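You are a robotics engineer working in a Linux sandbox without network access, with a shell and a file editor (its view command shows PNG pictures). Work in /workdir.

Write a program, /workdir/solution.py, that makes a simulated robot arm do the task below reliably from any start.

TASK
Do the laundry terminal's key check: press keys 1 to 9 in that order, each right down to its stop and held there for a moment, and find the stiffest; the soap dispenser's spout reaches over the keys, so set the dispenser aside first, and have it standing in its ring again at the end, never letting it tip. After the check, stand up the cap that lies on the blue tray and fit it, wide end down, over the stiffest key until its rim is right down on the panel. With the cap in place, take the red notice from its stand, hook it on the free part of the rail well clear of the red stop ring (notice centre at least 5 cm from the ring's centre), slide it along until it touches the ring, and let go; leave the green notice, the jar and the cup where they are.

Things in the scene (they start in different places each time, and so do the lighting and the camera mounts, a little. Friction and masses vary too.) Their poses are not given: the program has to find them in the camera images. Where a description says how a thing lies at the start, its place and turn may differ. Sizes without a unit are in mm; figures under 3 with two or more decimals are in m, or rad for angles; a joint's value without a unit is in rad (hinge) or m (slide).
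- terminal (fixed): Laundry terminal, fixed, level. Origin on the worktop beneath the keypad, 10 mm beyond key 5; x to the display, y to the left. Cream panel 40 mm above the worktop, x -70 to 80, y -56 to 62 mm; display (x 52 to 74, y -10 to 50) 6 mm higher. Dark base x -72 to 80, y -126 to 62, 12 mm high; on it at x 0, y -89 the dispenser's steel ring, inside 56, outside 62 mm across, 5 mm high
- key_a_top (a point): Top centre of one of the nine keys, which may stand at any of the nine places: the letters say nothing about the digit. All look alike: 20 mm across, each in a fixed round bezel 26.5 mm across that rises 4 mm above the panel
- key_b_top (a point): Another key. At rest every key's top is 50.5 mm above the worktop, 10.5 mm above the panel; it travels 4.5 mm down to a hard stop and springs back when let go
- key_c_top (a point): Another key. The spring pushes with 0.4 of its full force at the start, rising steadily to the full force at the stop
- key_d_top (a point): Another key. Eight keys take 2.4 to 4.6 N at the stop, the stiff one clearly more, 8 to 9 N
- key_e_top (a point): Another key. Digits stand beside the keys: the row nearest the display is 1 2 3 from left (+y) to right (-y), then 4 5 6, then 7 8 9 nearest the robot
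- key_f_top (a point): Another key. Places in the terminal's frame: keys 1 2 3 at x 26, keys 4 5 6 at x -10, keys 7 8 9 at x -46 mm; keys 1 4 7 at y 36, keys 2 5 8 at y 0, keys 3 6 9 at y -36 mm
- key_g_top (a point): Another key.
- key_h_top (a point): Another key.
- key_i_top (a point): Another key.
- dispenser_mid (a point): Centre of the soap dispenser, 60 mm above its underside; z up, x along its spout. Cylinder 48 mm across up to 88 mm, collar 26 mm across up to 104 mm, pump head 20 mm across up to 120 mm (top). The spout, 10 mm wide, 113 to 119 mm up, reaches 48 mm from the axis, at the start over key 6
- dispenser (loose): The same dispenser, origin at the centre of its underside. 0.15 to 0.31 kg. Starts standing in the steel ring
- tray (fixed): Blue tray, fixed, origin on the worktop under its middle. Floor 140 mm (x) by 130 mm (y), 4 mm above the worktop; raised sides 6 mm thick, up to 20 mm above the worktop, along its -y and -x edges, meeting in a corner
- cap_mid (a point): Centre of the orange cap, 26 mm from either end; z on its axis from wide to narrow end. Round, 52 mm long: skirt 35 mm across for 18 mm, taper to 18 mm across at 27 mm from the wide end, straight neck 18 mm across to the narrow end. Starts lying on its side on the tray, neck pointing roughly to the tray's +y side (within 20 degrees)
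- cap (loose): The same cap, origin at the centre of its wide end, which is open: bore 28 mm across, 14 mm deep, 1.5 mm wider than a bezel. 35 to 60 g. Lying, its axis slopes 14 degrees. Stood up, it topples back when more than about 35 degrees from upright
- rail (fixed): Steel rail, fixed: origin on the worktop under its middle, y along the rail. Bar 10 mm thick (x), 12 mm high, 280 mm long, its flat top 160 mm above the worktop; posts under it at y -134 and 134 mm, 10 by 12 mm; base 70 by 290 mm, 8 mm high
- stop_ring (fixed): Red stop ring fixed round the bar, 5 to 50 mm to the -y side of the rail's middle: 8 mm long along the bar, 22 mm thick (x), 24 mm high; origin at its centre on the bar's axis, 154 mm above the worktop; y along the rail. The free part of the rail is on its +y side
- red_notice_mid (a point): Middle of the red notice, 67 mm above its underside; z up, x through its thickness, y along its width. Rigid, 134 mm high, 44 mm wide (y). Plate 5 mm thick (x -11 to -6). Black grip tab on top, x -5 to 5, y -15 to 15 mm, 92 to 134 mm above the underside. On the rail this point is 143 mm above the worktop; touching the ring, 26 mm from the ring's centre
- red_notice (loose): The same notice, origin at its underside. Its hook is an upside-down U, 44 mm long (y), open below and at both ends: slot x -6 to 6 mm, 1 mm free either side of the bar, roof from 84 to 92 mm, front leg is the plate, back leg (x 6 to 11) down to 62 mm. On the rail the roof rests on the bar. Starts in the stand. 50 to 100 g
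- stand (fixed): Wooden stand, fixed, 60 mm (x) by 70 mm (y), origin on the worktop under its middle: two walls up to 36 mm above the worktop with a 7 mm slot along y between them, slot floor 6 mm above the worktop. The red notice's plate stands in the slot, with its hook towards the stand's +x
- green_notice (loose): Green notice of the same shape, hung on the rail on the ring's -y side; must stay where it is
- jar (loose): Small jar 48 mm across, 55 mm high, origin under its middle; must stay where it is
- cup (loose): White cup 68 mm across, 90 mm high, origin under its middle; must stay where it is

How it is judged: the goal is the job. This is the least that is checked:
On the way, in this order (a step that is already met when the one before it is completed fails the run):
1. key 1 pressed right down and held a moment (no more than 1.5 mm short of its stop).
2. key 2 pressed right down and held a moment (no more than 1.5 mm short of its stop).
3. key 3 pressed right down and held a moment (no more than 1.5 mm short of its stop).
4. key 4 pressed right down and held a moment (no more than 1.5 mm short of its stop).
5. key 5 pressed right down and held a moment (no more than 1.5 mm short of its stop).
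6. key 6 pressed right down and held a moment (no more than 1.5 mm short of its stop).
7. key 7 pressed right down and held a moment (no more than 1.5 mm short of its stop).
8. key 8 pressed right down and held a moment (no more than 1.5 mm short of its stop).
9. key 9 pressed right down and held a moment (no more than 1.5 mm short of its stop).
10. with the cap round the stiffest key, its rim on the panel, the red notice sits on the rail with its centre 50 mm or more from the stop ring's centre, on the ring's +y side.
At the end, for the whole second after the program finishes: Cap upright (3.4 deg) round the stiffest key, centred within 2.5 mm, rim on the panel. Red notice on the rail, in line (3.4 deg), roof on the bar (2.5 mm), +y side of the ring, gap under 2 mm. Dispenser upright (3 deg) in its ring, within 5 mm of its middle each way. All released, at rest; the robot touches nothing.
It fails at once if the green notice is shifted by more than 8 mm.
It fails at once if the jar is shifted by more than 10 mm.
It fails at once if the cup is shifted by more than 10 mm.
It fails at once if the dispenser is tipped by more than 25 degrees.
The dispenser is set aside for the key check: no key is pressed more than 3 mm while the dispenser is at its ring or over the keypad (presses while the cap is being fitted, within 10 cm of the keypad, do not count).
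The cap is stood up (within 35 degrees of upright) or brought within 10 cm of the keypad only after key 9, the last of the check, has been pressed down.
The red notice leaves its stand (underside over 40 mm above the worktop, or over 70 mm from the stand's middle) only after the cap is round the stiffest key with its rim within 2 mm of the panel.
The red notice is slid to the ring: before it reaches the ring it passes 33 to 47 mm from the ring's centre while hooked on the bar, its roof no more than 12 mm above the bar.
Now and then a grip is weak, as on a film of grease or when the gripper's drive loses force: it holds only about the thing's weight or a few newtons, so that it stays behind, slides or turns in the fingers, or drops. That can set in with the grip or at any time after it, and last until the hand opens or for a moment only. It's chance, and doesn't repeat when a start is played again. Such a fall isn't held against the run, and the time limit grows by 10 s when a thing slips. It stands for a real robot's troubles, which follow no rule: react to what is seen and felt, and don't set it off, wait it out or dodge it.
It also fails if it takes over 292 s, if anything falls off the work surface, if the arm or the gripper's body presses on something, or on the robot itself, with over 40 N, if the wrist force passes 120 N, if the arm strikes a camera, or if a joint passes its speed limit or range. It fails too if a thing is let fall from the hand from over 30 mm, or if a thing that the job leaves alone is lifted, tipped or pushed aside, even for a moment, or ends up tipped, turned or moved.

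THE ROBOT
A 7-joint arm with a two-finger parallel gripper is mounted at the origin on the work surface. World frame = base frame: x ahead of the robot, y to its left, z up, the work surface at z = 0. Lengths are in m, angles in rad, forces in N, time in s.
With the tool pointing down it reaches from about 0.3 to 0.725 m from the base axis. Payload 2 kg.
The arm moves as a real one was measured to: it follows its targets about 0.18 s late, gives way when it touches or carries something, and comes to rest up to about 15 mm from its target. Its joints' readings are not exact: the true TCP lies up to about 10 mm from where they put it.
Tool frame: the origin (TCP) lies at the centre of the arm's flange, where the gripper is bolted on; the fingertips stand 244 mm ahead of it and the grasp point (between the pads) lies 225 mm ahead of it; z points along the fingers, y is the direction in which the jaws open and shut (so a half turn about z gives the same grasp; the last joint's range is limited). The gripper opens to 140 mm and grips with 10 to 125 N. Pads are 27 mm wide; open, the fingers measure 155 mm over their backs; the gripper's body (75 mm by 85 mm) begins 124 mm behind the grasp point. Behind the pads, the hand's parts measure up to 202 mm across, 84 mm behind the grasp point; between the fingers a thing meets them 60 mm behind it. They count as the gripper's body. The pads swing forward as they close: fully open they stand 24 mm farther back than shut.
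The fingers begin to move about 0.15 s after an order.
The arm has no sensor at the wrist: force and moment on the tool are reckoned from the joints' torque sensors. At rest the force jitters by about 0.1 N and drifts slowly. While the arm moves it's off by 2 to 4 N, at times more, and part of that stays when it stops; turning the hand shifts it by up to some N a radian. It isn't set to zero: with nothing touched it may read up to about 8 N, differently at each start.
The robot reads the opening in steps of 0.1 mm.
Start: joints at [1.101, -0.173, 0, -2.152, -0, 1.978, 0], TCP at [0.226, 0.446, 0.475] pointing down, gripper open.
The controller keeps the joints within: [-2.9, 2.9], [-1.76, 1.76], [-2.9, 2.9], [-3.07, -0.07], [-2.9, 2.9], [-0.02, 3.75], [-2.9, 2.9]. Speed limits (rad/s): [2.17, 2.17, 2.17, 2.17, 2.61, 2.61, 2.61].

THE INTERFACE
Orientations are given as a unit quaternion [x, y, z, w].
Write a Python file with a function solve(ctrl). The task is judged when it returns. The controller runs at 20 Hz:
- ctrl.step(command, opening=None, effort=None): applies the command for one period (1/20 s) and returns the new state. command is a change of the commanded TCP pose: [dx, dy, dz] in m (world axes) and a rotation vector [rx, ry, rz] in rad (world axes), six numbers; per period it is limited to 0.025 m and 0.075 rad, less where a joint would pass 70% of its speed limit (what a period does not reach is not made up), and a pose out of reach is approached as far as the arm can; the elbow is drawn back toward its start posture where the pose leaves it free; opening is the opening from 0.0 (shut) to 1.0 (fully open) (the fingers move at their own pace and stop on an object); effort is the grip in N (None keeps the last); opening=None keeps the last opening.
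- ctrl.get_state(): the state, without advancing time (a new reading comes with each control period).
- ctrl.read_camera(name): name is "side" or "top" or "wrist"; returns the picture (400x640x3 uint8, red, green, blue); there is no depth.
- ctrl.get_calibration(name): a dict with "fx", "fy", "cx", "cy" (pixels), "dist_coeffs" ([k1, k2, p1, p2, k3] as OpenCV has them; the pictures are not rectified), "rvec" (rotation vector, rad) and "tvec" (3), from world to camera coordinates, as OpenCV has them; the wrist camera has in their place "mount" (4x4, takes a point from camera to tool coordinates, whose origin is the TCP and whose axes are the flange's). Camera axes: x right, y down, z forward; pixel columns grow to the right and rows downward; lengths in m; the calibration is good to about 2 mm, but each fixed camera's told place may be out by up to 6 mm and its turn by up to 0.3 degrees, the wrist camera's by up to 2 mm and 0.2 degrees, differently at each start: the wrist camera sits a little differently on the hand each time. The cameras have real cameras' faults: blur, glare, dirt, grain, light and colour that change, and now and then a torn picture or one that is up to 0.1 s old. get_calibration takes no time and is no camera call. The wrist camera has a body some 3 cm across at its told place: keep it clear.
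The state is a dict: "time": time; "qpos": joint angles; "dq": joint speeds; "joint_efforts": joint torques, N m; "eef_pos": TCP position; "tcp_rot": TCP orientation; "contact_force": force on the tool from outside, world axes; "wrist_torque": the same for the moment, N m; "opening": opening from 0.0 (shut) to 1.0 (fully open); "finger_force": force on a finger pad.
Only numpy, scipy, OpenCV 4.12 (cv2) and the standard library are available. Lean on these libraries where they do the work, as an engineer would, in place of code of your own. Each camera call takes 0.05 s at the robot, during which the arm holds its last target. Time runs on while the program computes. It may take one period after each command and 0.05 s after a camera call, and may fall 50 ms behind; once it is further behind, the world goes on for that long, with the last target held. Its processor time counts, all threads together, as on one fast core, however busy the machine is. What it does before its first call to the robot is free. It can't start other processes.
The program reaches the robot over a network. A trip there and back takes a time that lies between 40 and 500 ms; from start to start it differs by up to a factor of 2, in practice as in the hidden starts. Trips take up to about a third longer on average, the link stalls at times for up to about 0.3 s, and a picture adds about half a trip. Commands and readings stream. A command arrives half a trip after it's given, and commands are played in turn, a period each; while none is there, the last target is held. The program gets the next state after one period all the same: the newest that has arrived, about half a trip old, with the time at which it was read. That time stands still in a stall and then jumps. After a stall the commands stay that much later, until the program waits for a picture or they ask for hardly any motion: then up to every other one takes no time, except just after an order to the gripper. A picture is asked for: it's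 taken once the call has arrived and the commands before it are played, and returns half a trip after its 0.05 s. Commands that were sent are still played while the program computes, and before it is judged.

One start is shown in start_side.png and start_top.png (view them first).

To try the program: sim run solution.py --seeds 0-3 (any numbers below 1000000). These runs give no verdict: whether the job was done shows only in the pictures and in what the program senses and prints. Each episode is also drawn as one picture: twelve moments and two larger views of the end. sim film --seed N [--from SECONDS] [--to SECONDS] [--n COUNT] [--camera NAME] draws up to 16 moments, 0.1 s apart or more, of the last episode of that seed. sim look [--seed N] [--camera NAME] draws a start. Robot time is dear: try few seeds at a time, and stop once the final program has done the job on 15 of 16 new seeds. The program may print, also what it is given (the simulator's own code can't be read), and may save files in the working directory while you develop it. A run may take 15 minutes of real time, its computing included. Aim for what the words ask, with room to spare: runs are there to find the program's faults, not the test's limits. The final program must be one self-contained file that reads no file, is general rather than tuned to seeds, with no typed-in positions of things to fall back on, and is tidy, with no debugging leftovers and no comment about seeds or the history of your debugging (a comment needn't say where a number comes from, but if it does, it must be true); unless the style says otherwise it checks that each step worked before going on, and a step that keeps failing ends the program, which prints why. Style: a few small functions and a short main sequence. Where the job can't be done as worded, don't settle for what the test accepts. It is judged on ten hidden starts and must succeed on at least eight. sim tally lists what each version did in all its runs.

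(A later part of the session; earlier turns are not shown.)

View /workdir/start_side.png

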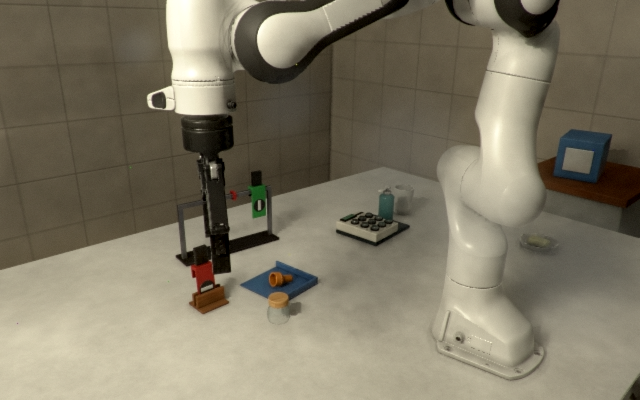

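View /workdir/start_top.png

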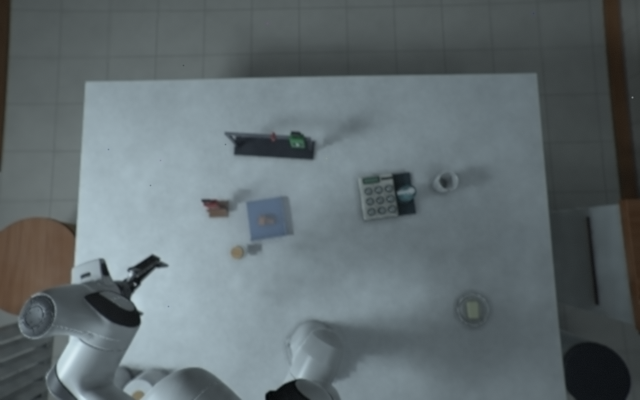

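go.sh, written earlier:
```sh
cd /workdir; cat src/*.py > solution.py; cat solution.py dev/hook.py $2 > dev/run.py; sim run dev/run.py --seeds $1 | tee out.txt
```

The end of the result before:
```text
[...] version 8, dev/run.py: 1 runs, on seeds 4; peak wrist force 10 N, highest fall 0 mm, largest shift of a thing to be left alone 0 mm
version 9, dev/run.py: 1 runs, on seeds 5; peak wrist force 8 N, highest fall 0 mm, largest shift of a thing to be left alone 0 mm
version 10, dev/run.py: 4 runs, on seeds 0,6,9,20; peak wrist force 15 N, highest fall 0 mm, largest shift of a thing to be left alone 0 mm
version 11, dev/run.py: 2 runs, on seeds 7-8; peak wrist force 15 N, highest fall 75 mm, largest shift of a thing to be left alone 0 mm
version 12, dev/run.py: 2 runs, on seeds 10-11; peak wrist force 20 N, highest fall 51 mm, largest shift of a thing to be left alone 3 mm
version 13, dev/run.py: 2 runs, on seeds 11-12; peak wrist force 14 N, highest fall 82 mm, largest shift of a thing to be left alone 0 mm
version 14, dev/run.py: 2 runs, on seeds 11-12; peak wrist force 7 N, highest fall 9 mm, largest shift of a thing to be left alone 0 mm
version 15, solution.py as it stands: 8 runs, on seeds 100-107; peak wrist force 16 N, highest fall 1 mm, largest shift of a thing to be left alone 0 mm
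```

```bash
cd /workdir && cat dev/lib.py; cat > dev/t.py <<'E'
from lib import *
o=[]
for i in (106,58,82,124,127,132,145,57,151):
    im=cv2.imread('tops/%d.png'%i)[110:270,170:450]; o.append(cv2.resize(im,None,fx=2.2,fy=2.2,interpolation=cv2.INTER_CUBIC))
grid(o,3)
E
python3 dev/t.py
```

View /workdir/m.png

```text
import glob,pickle,time,sys
from util import *
exec(''.join(open(f).read()+'\n' for f in sorted(glob.glob('/workdir/src/*.py'))))
np.set_printoptions(precision=4,suppress=True,linewidth=160)
def hand(s): return shift(s['eef_pos'])@turn(Rotation.from_quat(s['tcp_rot']).as_rotvec())@GRASP_POINT
def overlay(v,model,pose,tint=all_colours,size=420,text=''):
    P=np.vstack([v.pixels(p) for p,_ in posed(model,pose)]);c=(P.min(0)+P.max(0))/2;r=min(max(np.ptp(P,axis=0))/2+12,320);k=size/2/r
    M=np.c_[np.eye(2)*k,size/2-c*k];im=cv2.warpAffine(np.clip(v.picture[...,::-1]*1.3,0,255).astype(np.uint8),M,(size,size),flags=cv2.INTER_CUBIC)
    pts,n,s=v.model_edges(posed(model,pose),tint)
    for p in v.pixels(pts)*k+M[:,2]: cv2.circle(im,tuple(np.int32(p*16).tolist()),18,(0,255,255),-1,16,4)
    cv2.putText(im,text,(3,14),0,.45,(255,0,0));return im
def ps(p): return '%s yaw %.1f'%((place(p)*1e3).round(1),np.degrees(yaw_of(p)))
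```

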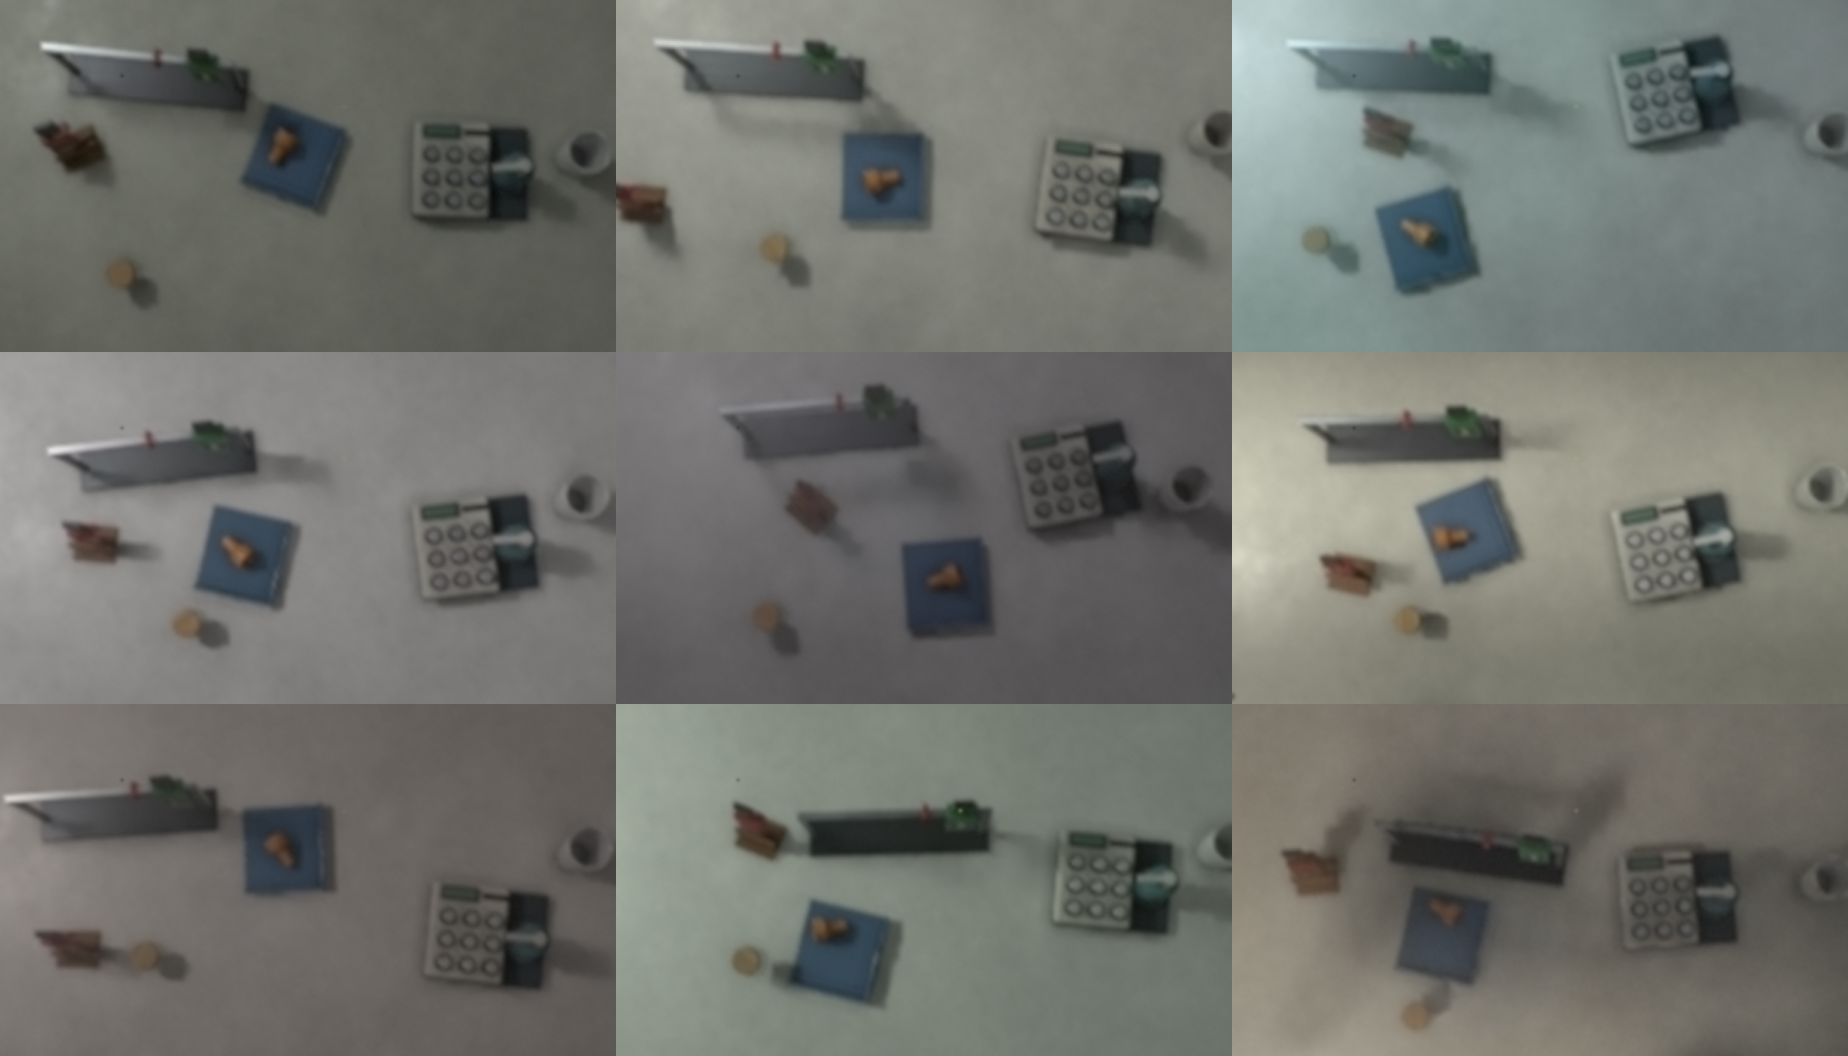

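```bash
cd /workdir && PYTHONPATH=dev python3 - <<'E'
from ed import sub
sub('src/c_models.py',
'''RAIL = (RAIL_BASE + box((-5, 5), (-140, -128), (8, 148), STEEL)
        + box((-5, 5), (128, 140), (8, 148), STEEL) + box((-5, 5), (-140, 140), (148, 160), STEEL))
''',
'''RAILS = [box((-35, 35), (-145, 145), (0, 8), base) + box((-5, 5), (-140, -128), (8, 148), DARK)
         + box((-5, 5), (128, 140), (8, 148), DARK) + box((-5, 5), (-140, 140), (148, 160), bar)
         + box((-11, 11), (-117, -73), (76, 168), GREEN)
         for base, bar in ((DARK, STEEL), (STEEL, GLARE))]      # dull, and mirroring a lamp
''',
'''RED, BLUE, TEAL = (140, 55, 55), (60, 90, 125), (60, 100, 108)
ORANGE, WOOD, WHITE = (165, 105, 50), (105, 75, 52), (165, 165, 160)
''',
'''RED, GREEN, BLUE, TEAL = (140, 55, 55), (60, 100, 62), (60, 90, 125), (60, 100, 108)
ORANGE, WOOD, WHITE, GLARE = (165, 105, 50), (105, 75, 52), (165, 165, 160), (200, 200, 205)
''')
sub('src/e_site.py',
'''def find_anywhere(top, low_parts, model):
    """Likely poses of a thing in the top picture, best first. Low parts look alike wherever they are."""''',
'''def find_anywhere(top, low_parts, *models):
    """A thing's pose from the top picture: first by its low parts, which look alike wherever they are."""''',
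'''    matches = [top.search(model, [level(spot, yaw) for yaw in yaws], .03)[0] for spot in spots[:4]]
    return [pose for _, pose in sorted(matches, key=lambda match: -match[0])]
''',
'''    matches = [top.search(model, [level(spot, yaw) for yaw in yaws], .03)[0] for spot in spots[:3] for model in models]
    return max(matches, key=lambda match: match[0])[1]
''',
'''posed(DISPENSER, DISPENSER_IN_RING))[0]''','''posed(DISPENSER, DISPENSER_IN_RING))''',
'''find_anywhere(top, TRAY, TRAY)[0]''','''find_anywhere(top, TRAY, TRAY)''',
'''        self.rail = find_anywhere(top, RAIL_BASE, RAIL)[0]
        self.stand = min(find_anywhere(top, STAND, STAND_WITH_NOTICE),
                         key=lambda pose: np.linalg.norm(place(pose) - place(self.tray)) < .08)
''',
'''        found = posed(TERMINAL[:4], self.terminal) + posed(box((-80, 80), (-75, 75), (0, 20), BLUE), self.tray)
        self.rail = find_anywhere(top.covered_by(found), RAIL_BASE, *RAILS)
        self.stand = find_anywhere(top.covered_by(found + posed(RAIL_BASE, self.rail)), STAND, STAND_WITH_NOTICE)
''')
sub('src/j_notice.py','yawed(rail, 9, 3)','yawed(rail, 12, 3)')
E
sed -i 's/(RAIL,s.rail/(RAIL_BASE,s.rail/' dev/v6.py; OMP_NUM_THREADS=1 python3 dev/v6.py; grep -n "RAIL\b" src/*.py dev/*.py | head
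```

View /workdir/m.png

View /workdir/m2.png

```text
2.93159697
dev/run.py:316:RAIL = (RAIL_BASE + box((-5, 5), (-140, -128), (8, 148), STEEL)
dev/run.py:546:        self.rail = find_anywhere(top, RAIL_BASE, RAIL)[0]
dev/v1.py:13:R=go(0,RAIL,[level([.5,0,0],y) for y in np.radians(range(-40,41,8))],np.array([.55,.3]))
dev/v1.py:14:R=go(2,RAIL,[R],.02);go(2,STOP_RING,[R],.06,(0,1))
dev/v3.py:6:    for m,p,c in ((TERMINAL,s.terminal,(0,255,255)),(TRAY,s.tray,(255,255,0)),(RAIL,s.rail,(0,255,0)),(STAND,s.stands[0],(0,0,255))):
```

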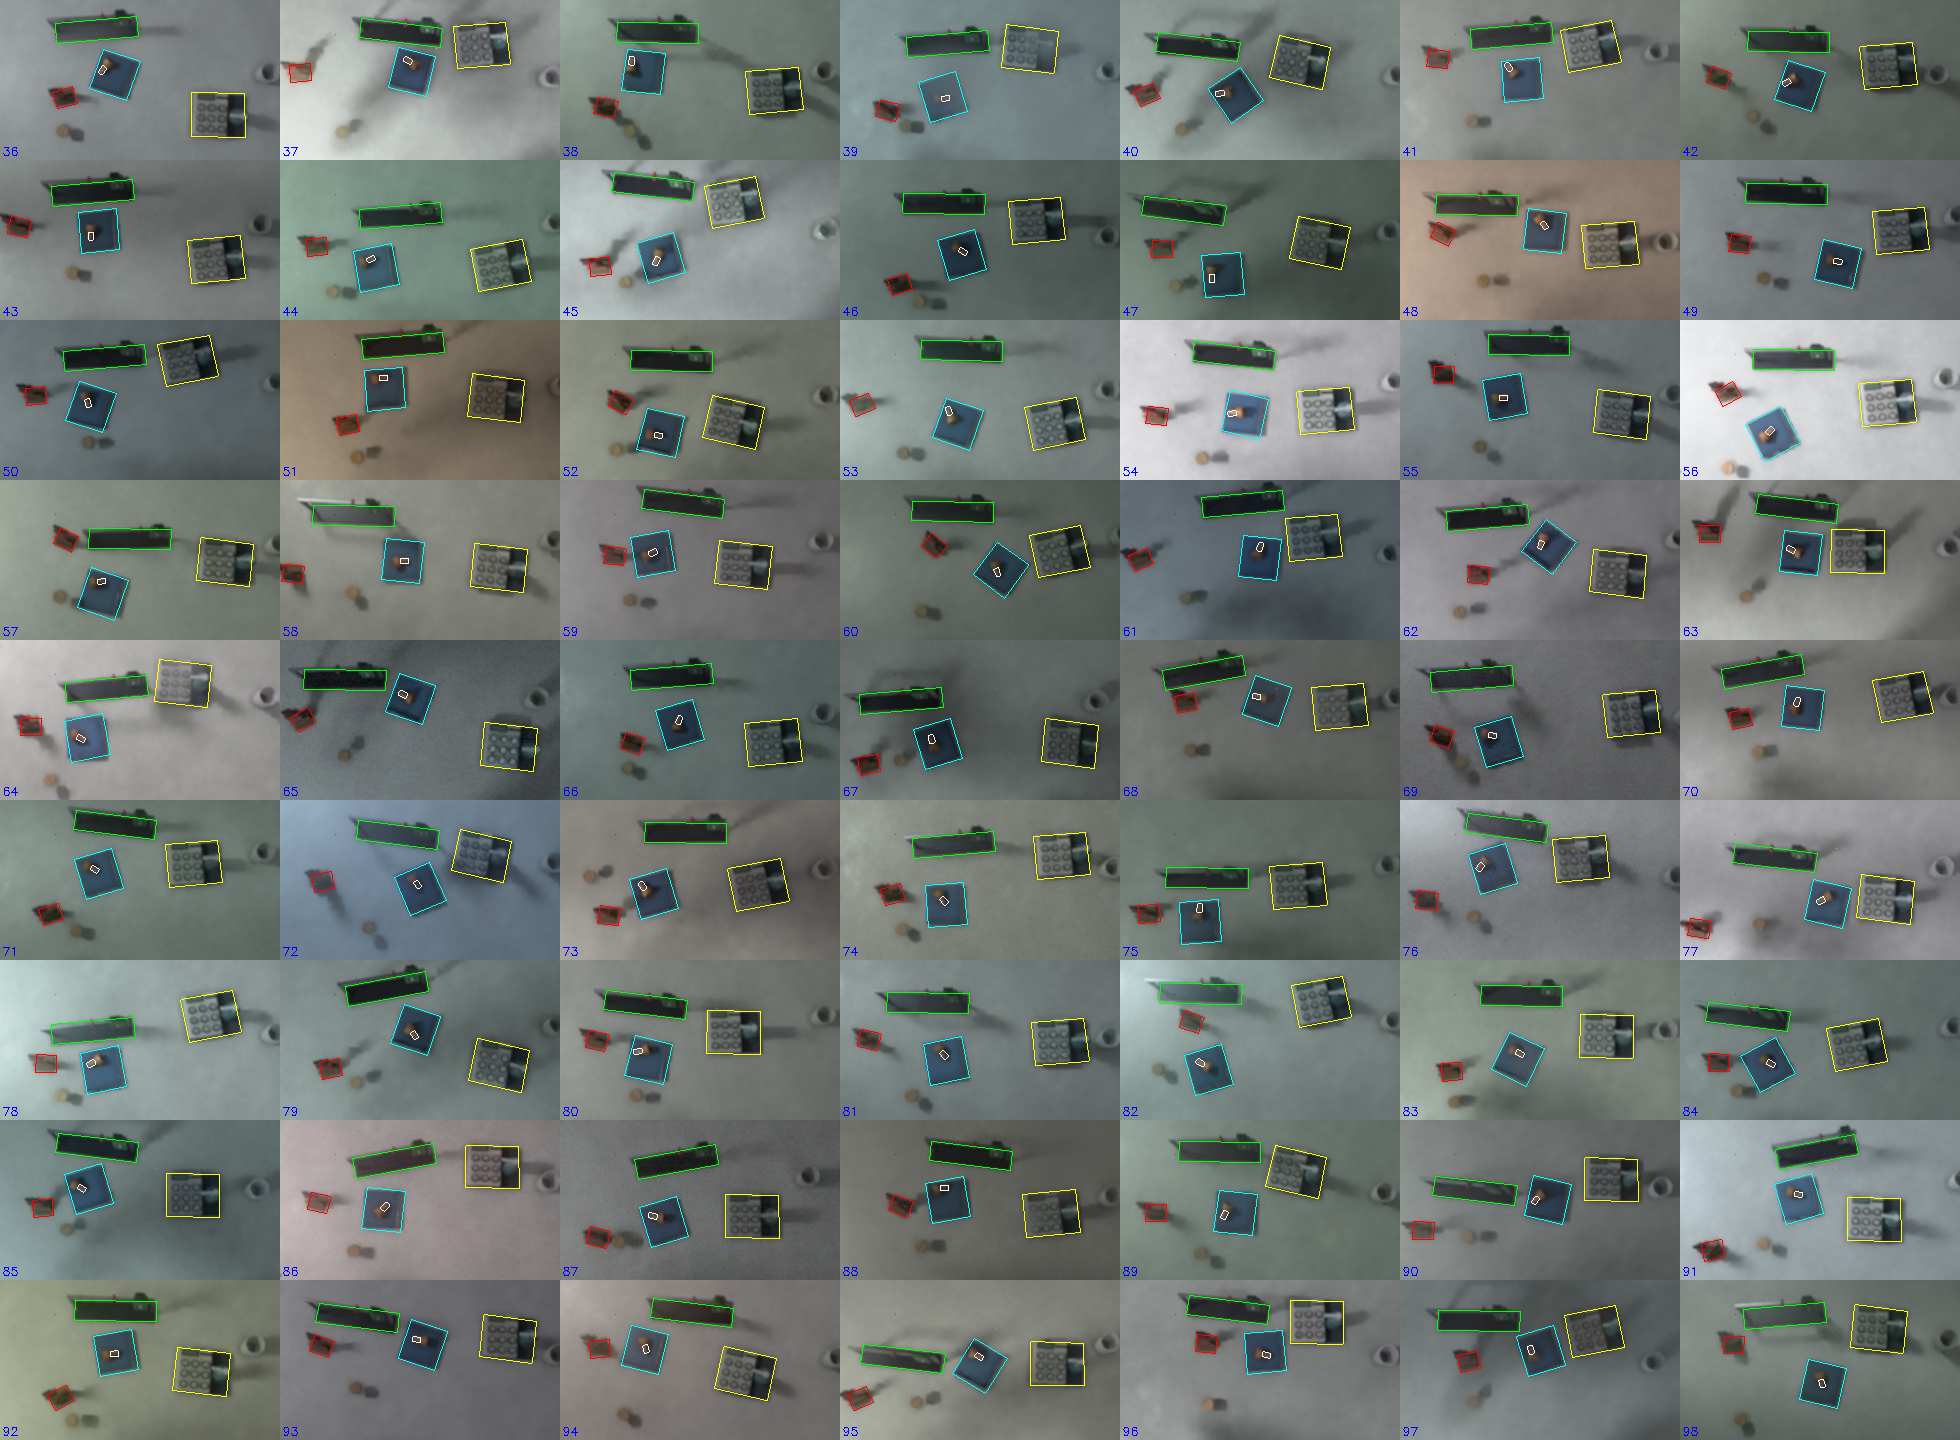

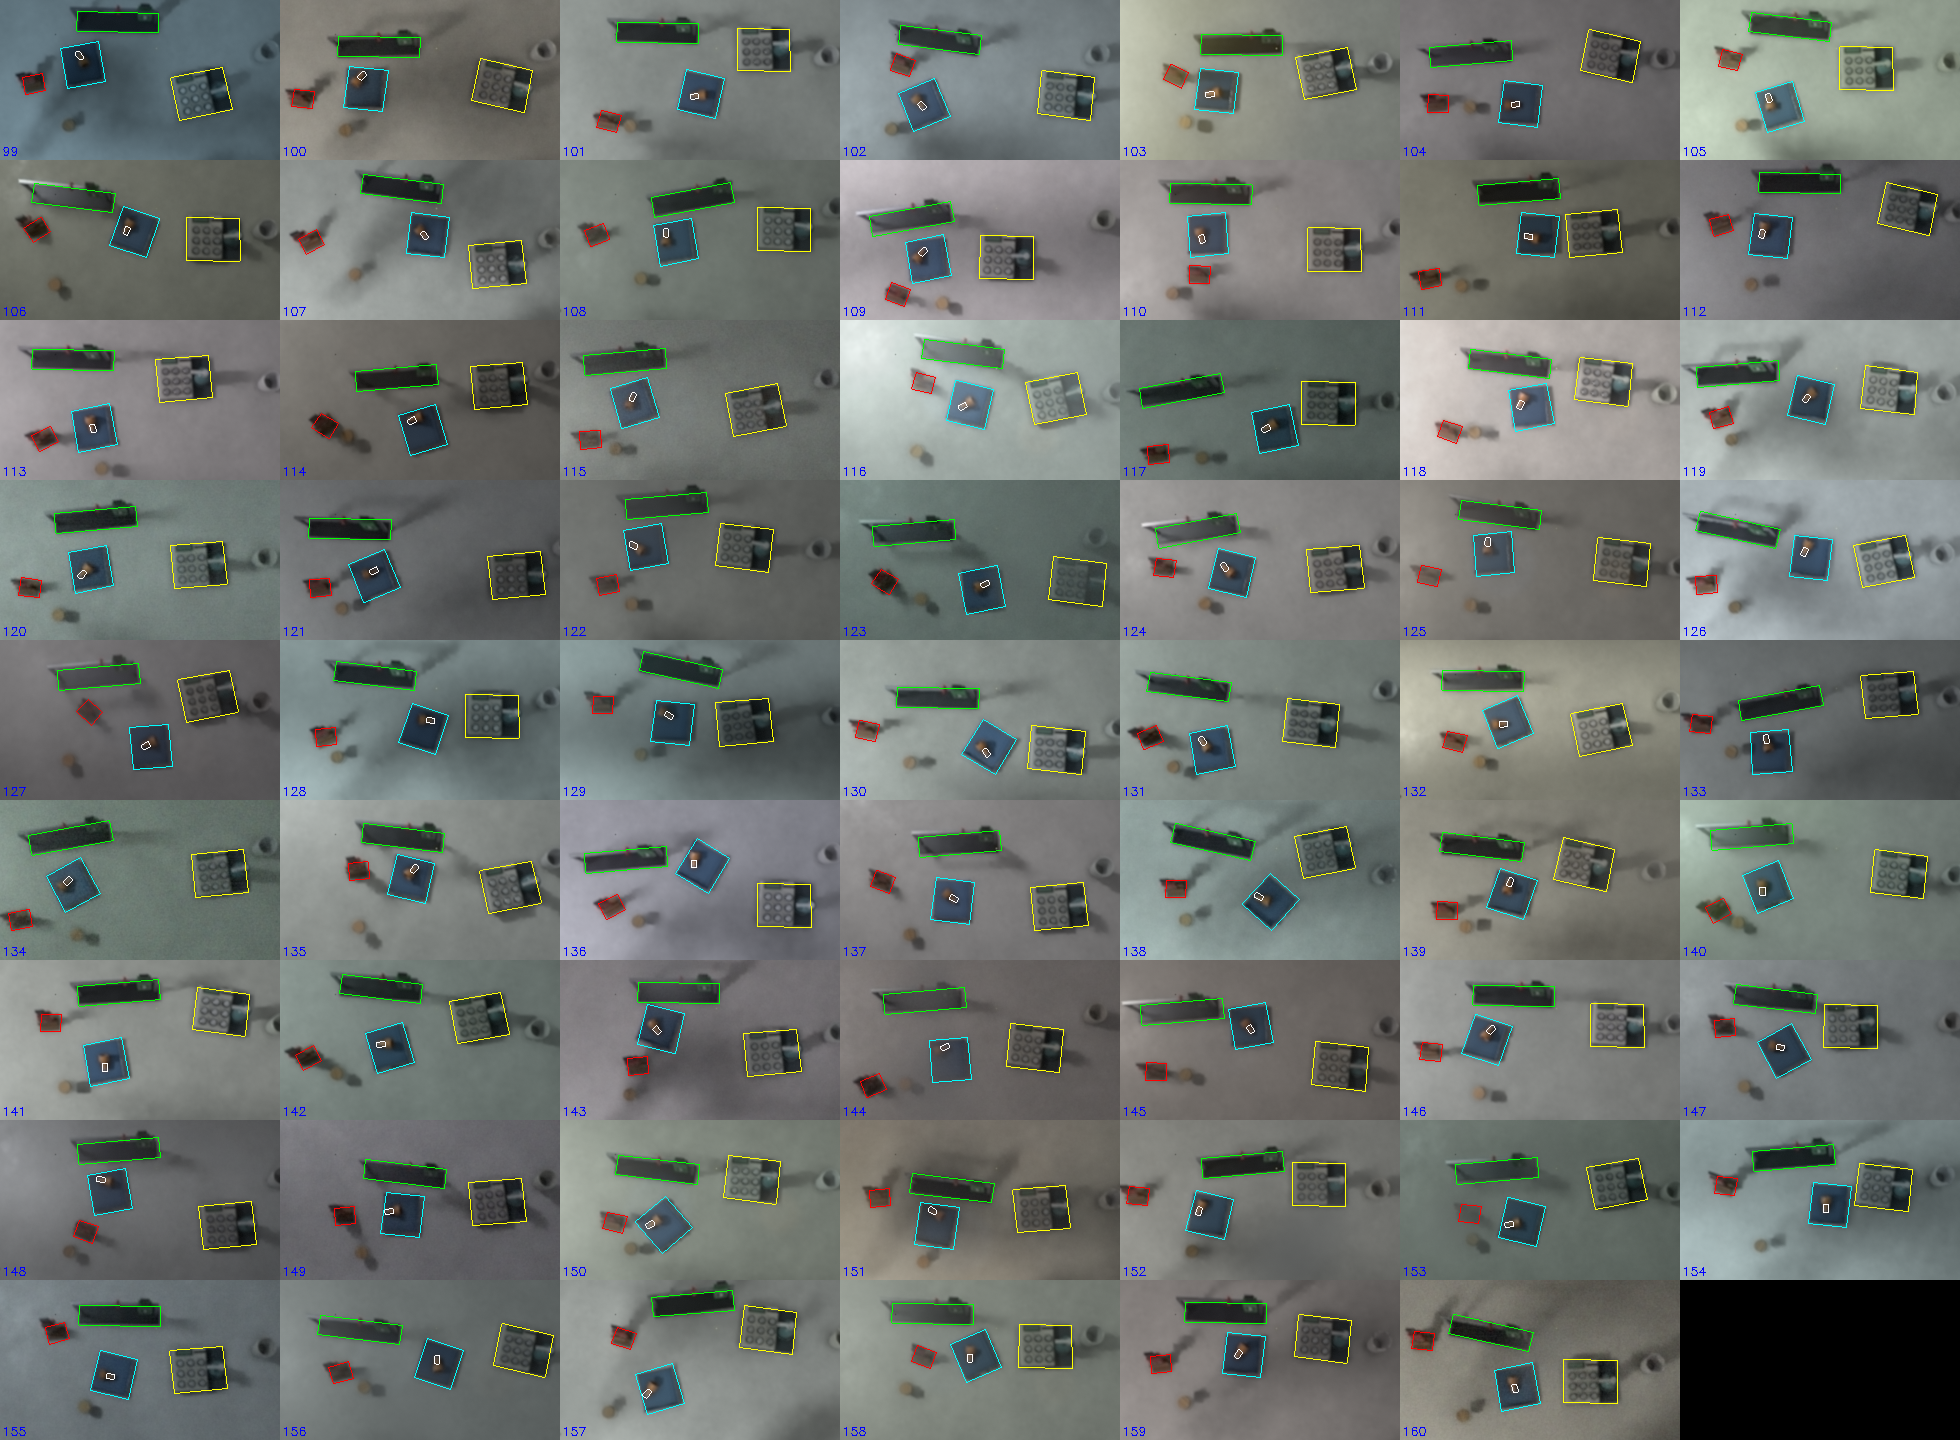

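```bash
cd /workdir && sed -i 's/^TRIES = 4/TRIES = 5/' src/a_base.py && cat src/*.py > solution.py && cat dev/go.sh && bash dev/go.sh 106 2>&1 | tail -20; cat dev/show.py
```

```text
cd /workdir; cat src/*.py > solution.py; cat solution.py dev/hook.py $2 > dev/run.py; sim run dev/run.py --seeds $1 | tee out.txt
seed 106: ran (196.96 s, 4.53 s of it while the program computed)
  peaks (forces smoothed over 0.04 s; joint_speed as a share of its limit): {'wrist_N': 14.6, 'joint_speed': 0.68}
  printed:
      . carry_dispenser -0.7
      . move_dispenser [-2.78 -1.89]
    key forces above the softest's (N): [5.5 1.3 1.2 0.  1.2 1.6 1.1 1.  1.2]
    key 1 is the stiffest
      . seat_cap (True, array([0.22, 0.04, 0.47]))
      . check_cap_down 0.51
      . carry_dispenser 5.5
    move_dispenser: the dispenser was put 5 mm off and 5 mm high
      . carry_dispenser 2.4
    move_dispenser: the dispenser is not to be seen where expected
    move_dispenser: the dispenser is not to be seen where expected
    move_dispenser: the dispenser is not to be seen where expected
    move_dispenser: the dispenser is not to be seen where expected
    giving up: move_dispenser failed 5 times
    LOG c86e survey_terminal 1-10 move_dispenser 10-28 check_keys 28-84 find_cap 84-88 pick_cap 88-93 lay_cap_out 88-100 stand_cap_up 100-122 find_cap 122-126 pick_cap 126-131 seat_cap 140-144 fit_cap 126-149 move_dispenser 149-168 move_dispenser 169-183 move_dispenser 184-187 move_dispenser 188-190 move_dispenser 192-194
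seed 106 drawn, picture: /workdir/pics/film_31_106.png
1 run
from lib import *
L=pickle.load(open('/workdir/data/%s.pkl'%sys.argv[1],'rb'));t0,t1=(map(float,sys.argv[2:4]) if len(sys.argv)>2 else (0,999))
best={}
for f in L['fits']:
    k=(f[0],len(f[3]))
    if t0<=f[1]<=t1 and (k not in best or f[5][1]>best[k][5][1]): best[k]=f
o=[]
for n,t,name,model,p0,(p,sh),tint in best.values():
    v=View(*L['views'][n]);h=L['views'][n][2];print(n,'t %.1f'%t,name,ps(p),'%.2f'%sh,'| hand',ps(h),'| rel',(place(np.linalg.inv(h)@p)*1e3).round(1));o.append(overlay(v,model,p,globals()[tint],340,'%d t%.0f %.2f'%(n,t,sh)))
if o: grid(o[:25],5)
K=[k for k in L['ticks'] if t0<=k[0]['time']<=t1];t=np.array([k[0]['time'] for k in K]);G=np.array([k[1][:3,3] for k in K]);P=np.array([k[2][:3,3] for k in K]);F=np.array([k[0]['contact_force'] for k in K])
E=np.array([twist(K[max(i-7,0)][1],K[i][2]) for i in range(len(K))])
w=1500;grid([plot([(t,np.clip(E[:,j]*1e3,-8,8)) for j in range(3)],'err',w),plot([(t,np.clip(E[:,j]*57,-3,3)) for j in range(3,6)],'rot err',w,160),plot([(t,P[:,2]*1e3),(t,G[:,2]*1e3)],'z',w),plot([(t,F[:,j]) for j in range(3)],'F',w),plot([(t,[k[0]['opening']*140 for k in K]),(t,[k[0]['finger_force'] for k in K])],'grip',w,180)],1,'/workdir/m2.png')
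Q=np.array([k[0]['qpos'] for k in K]);print(Q.min(0),Q.max(0))
```

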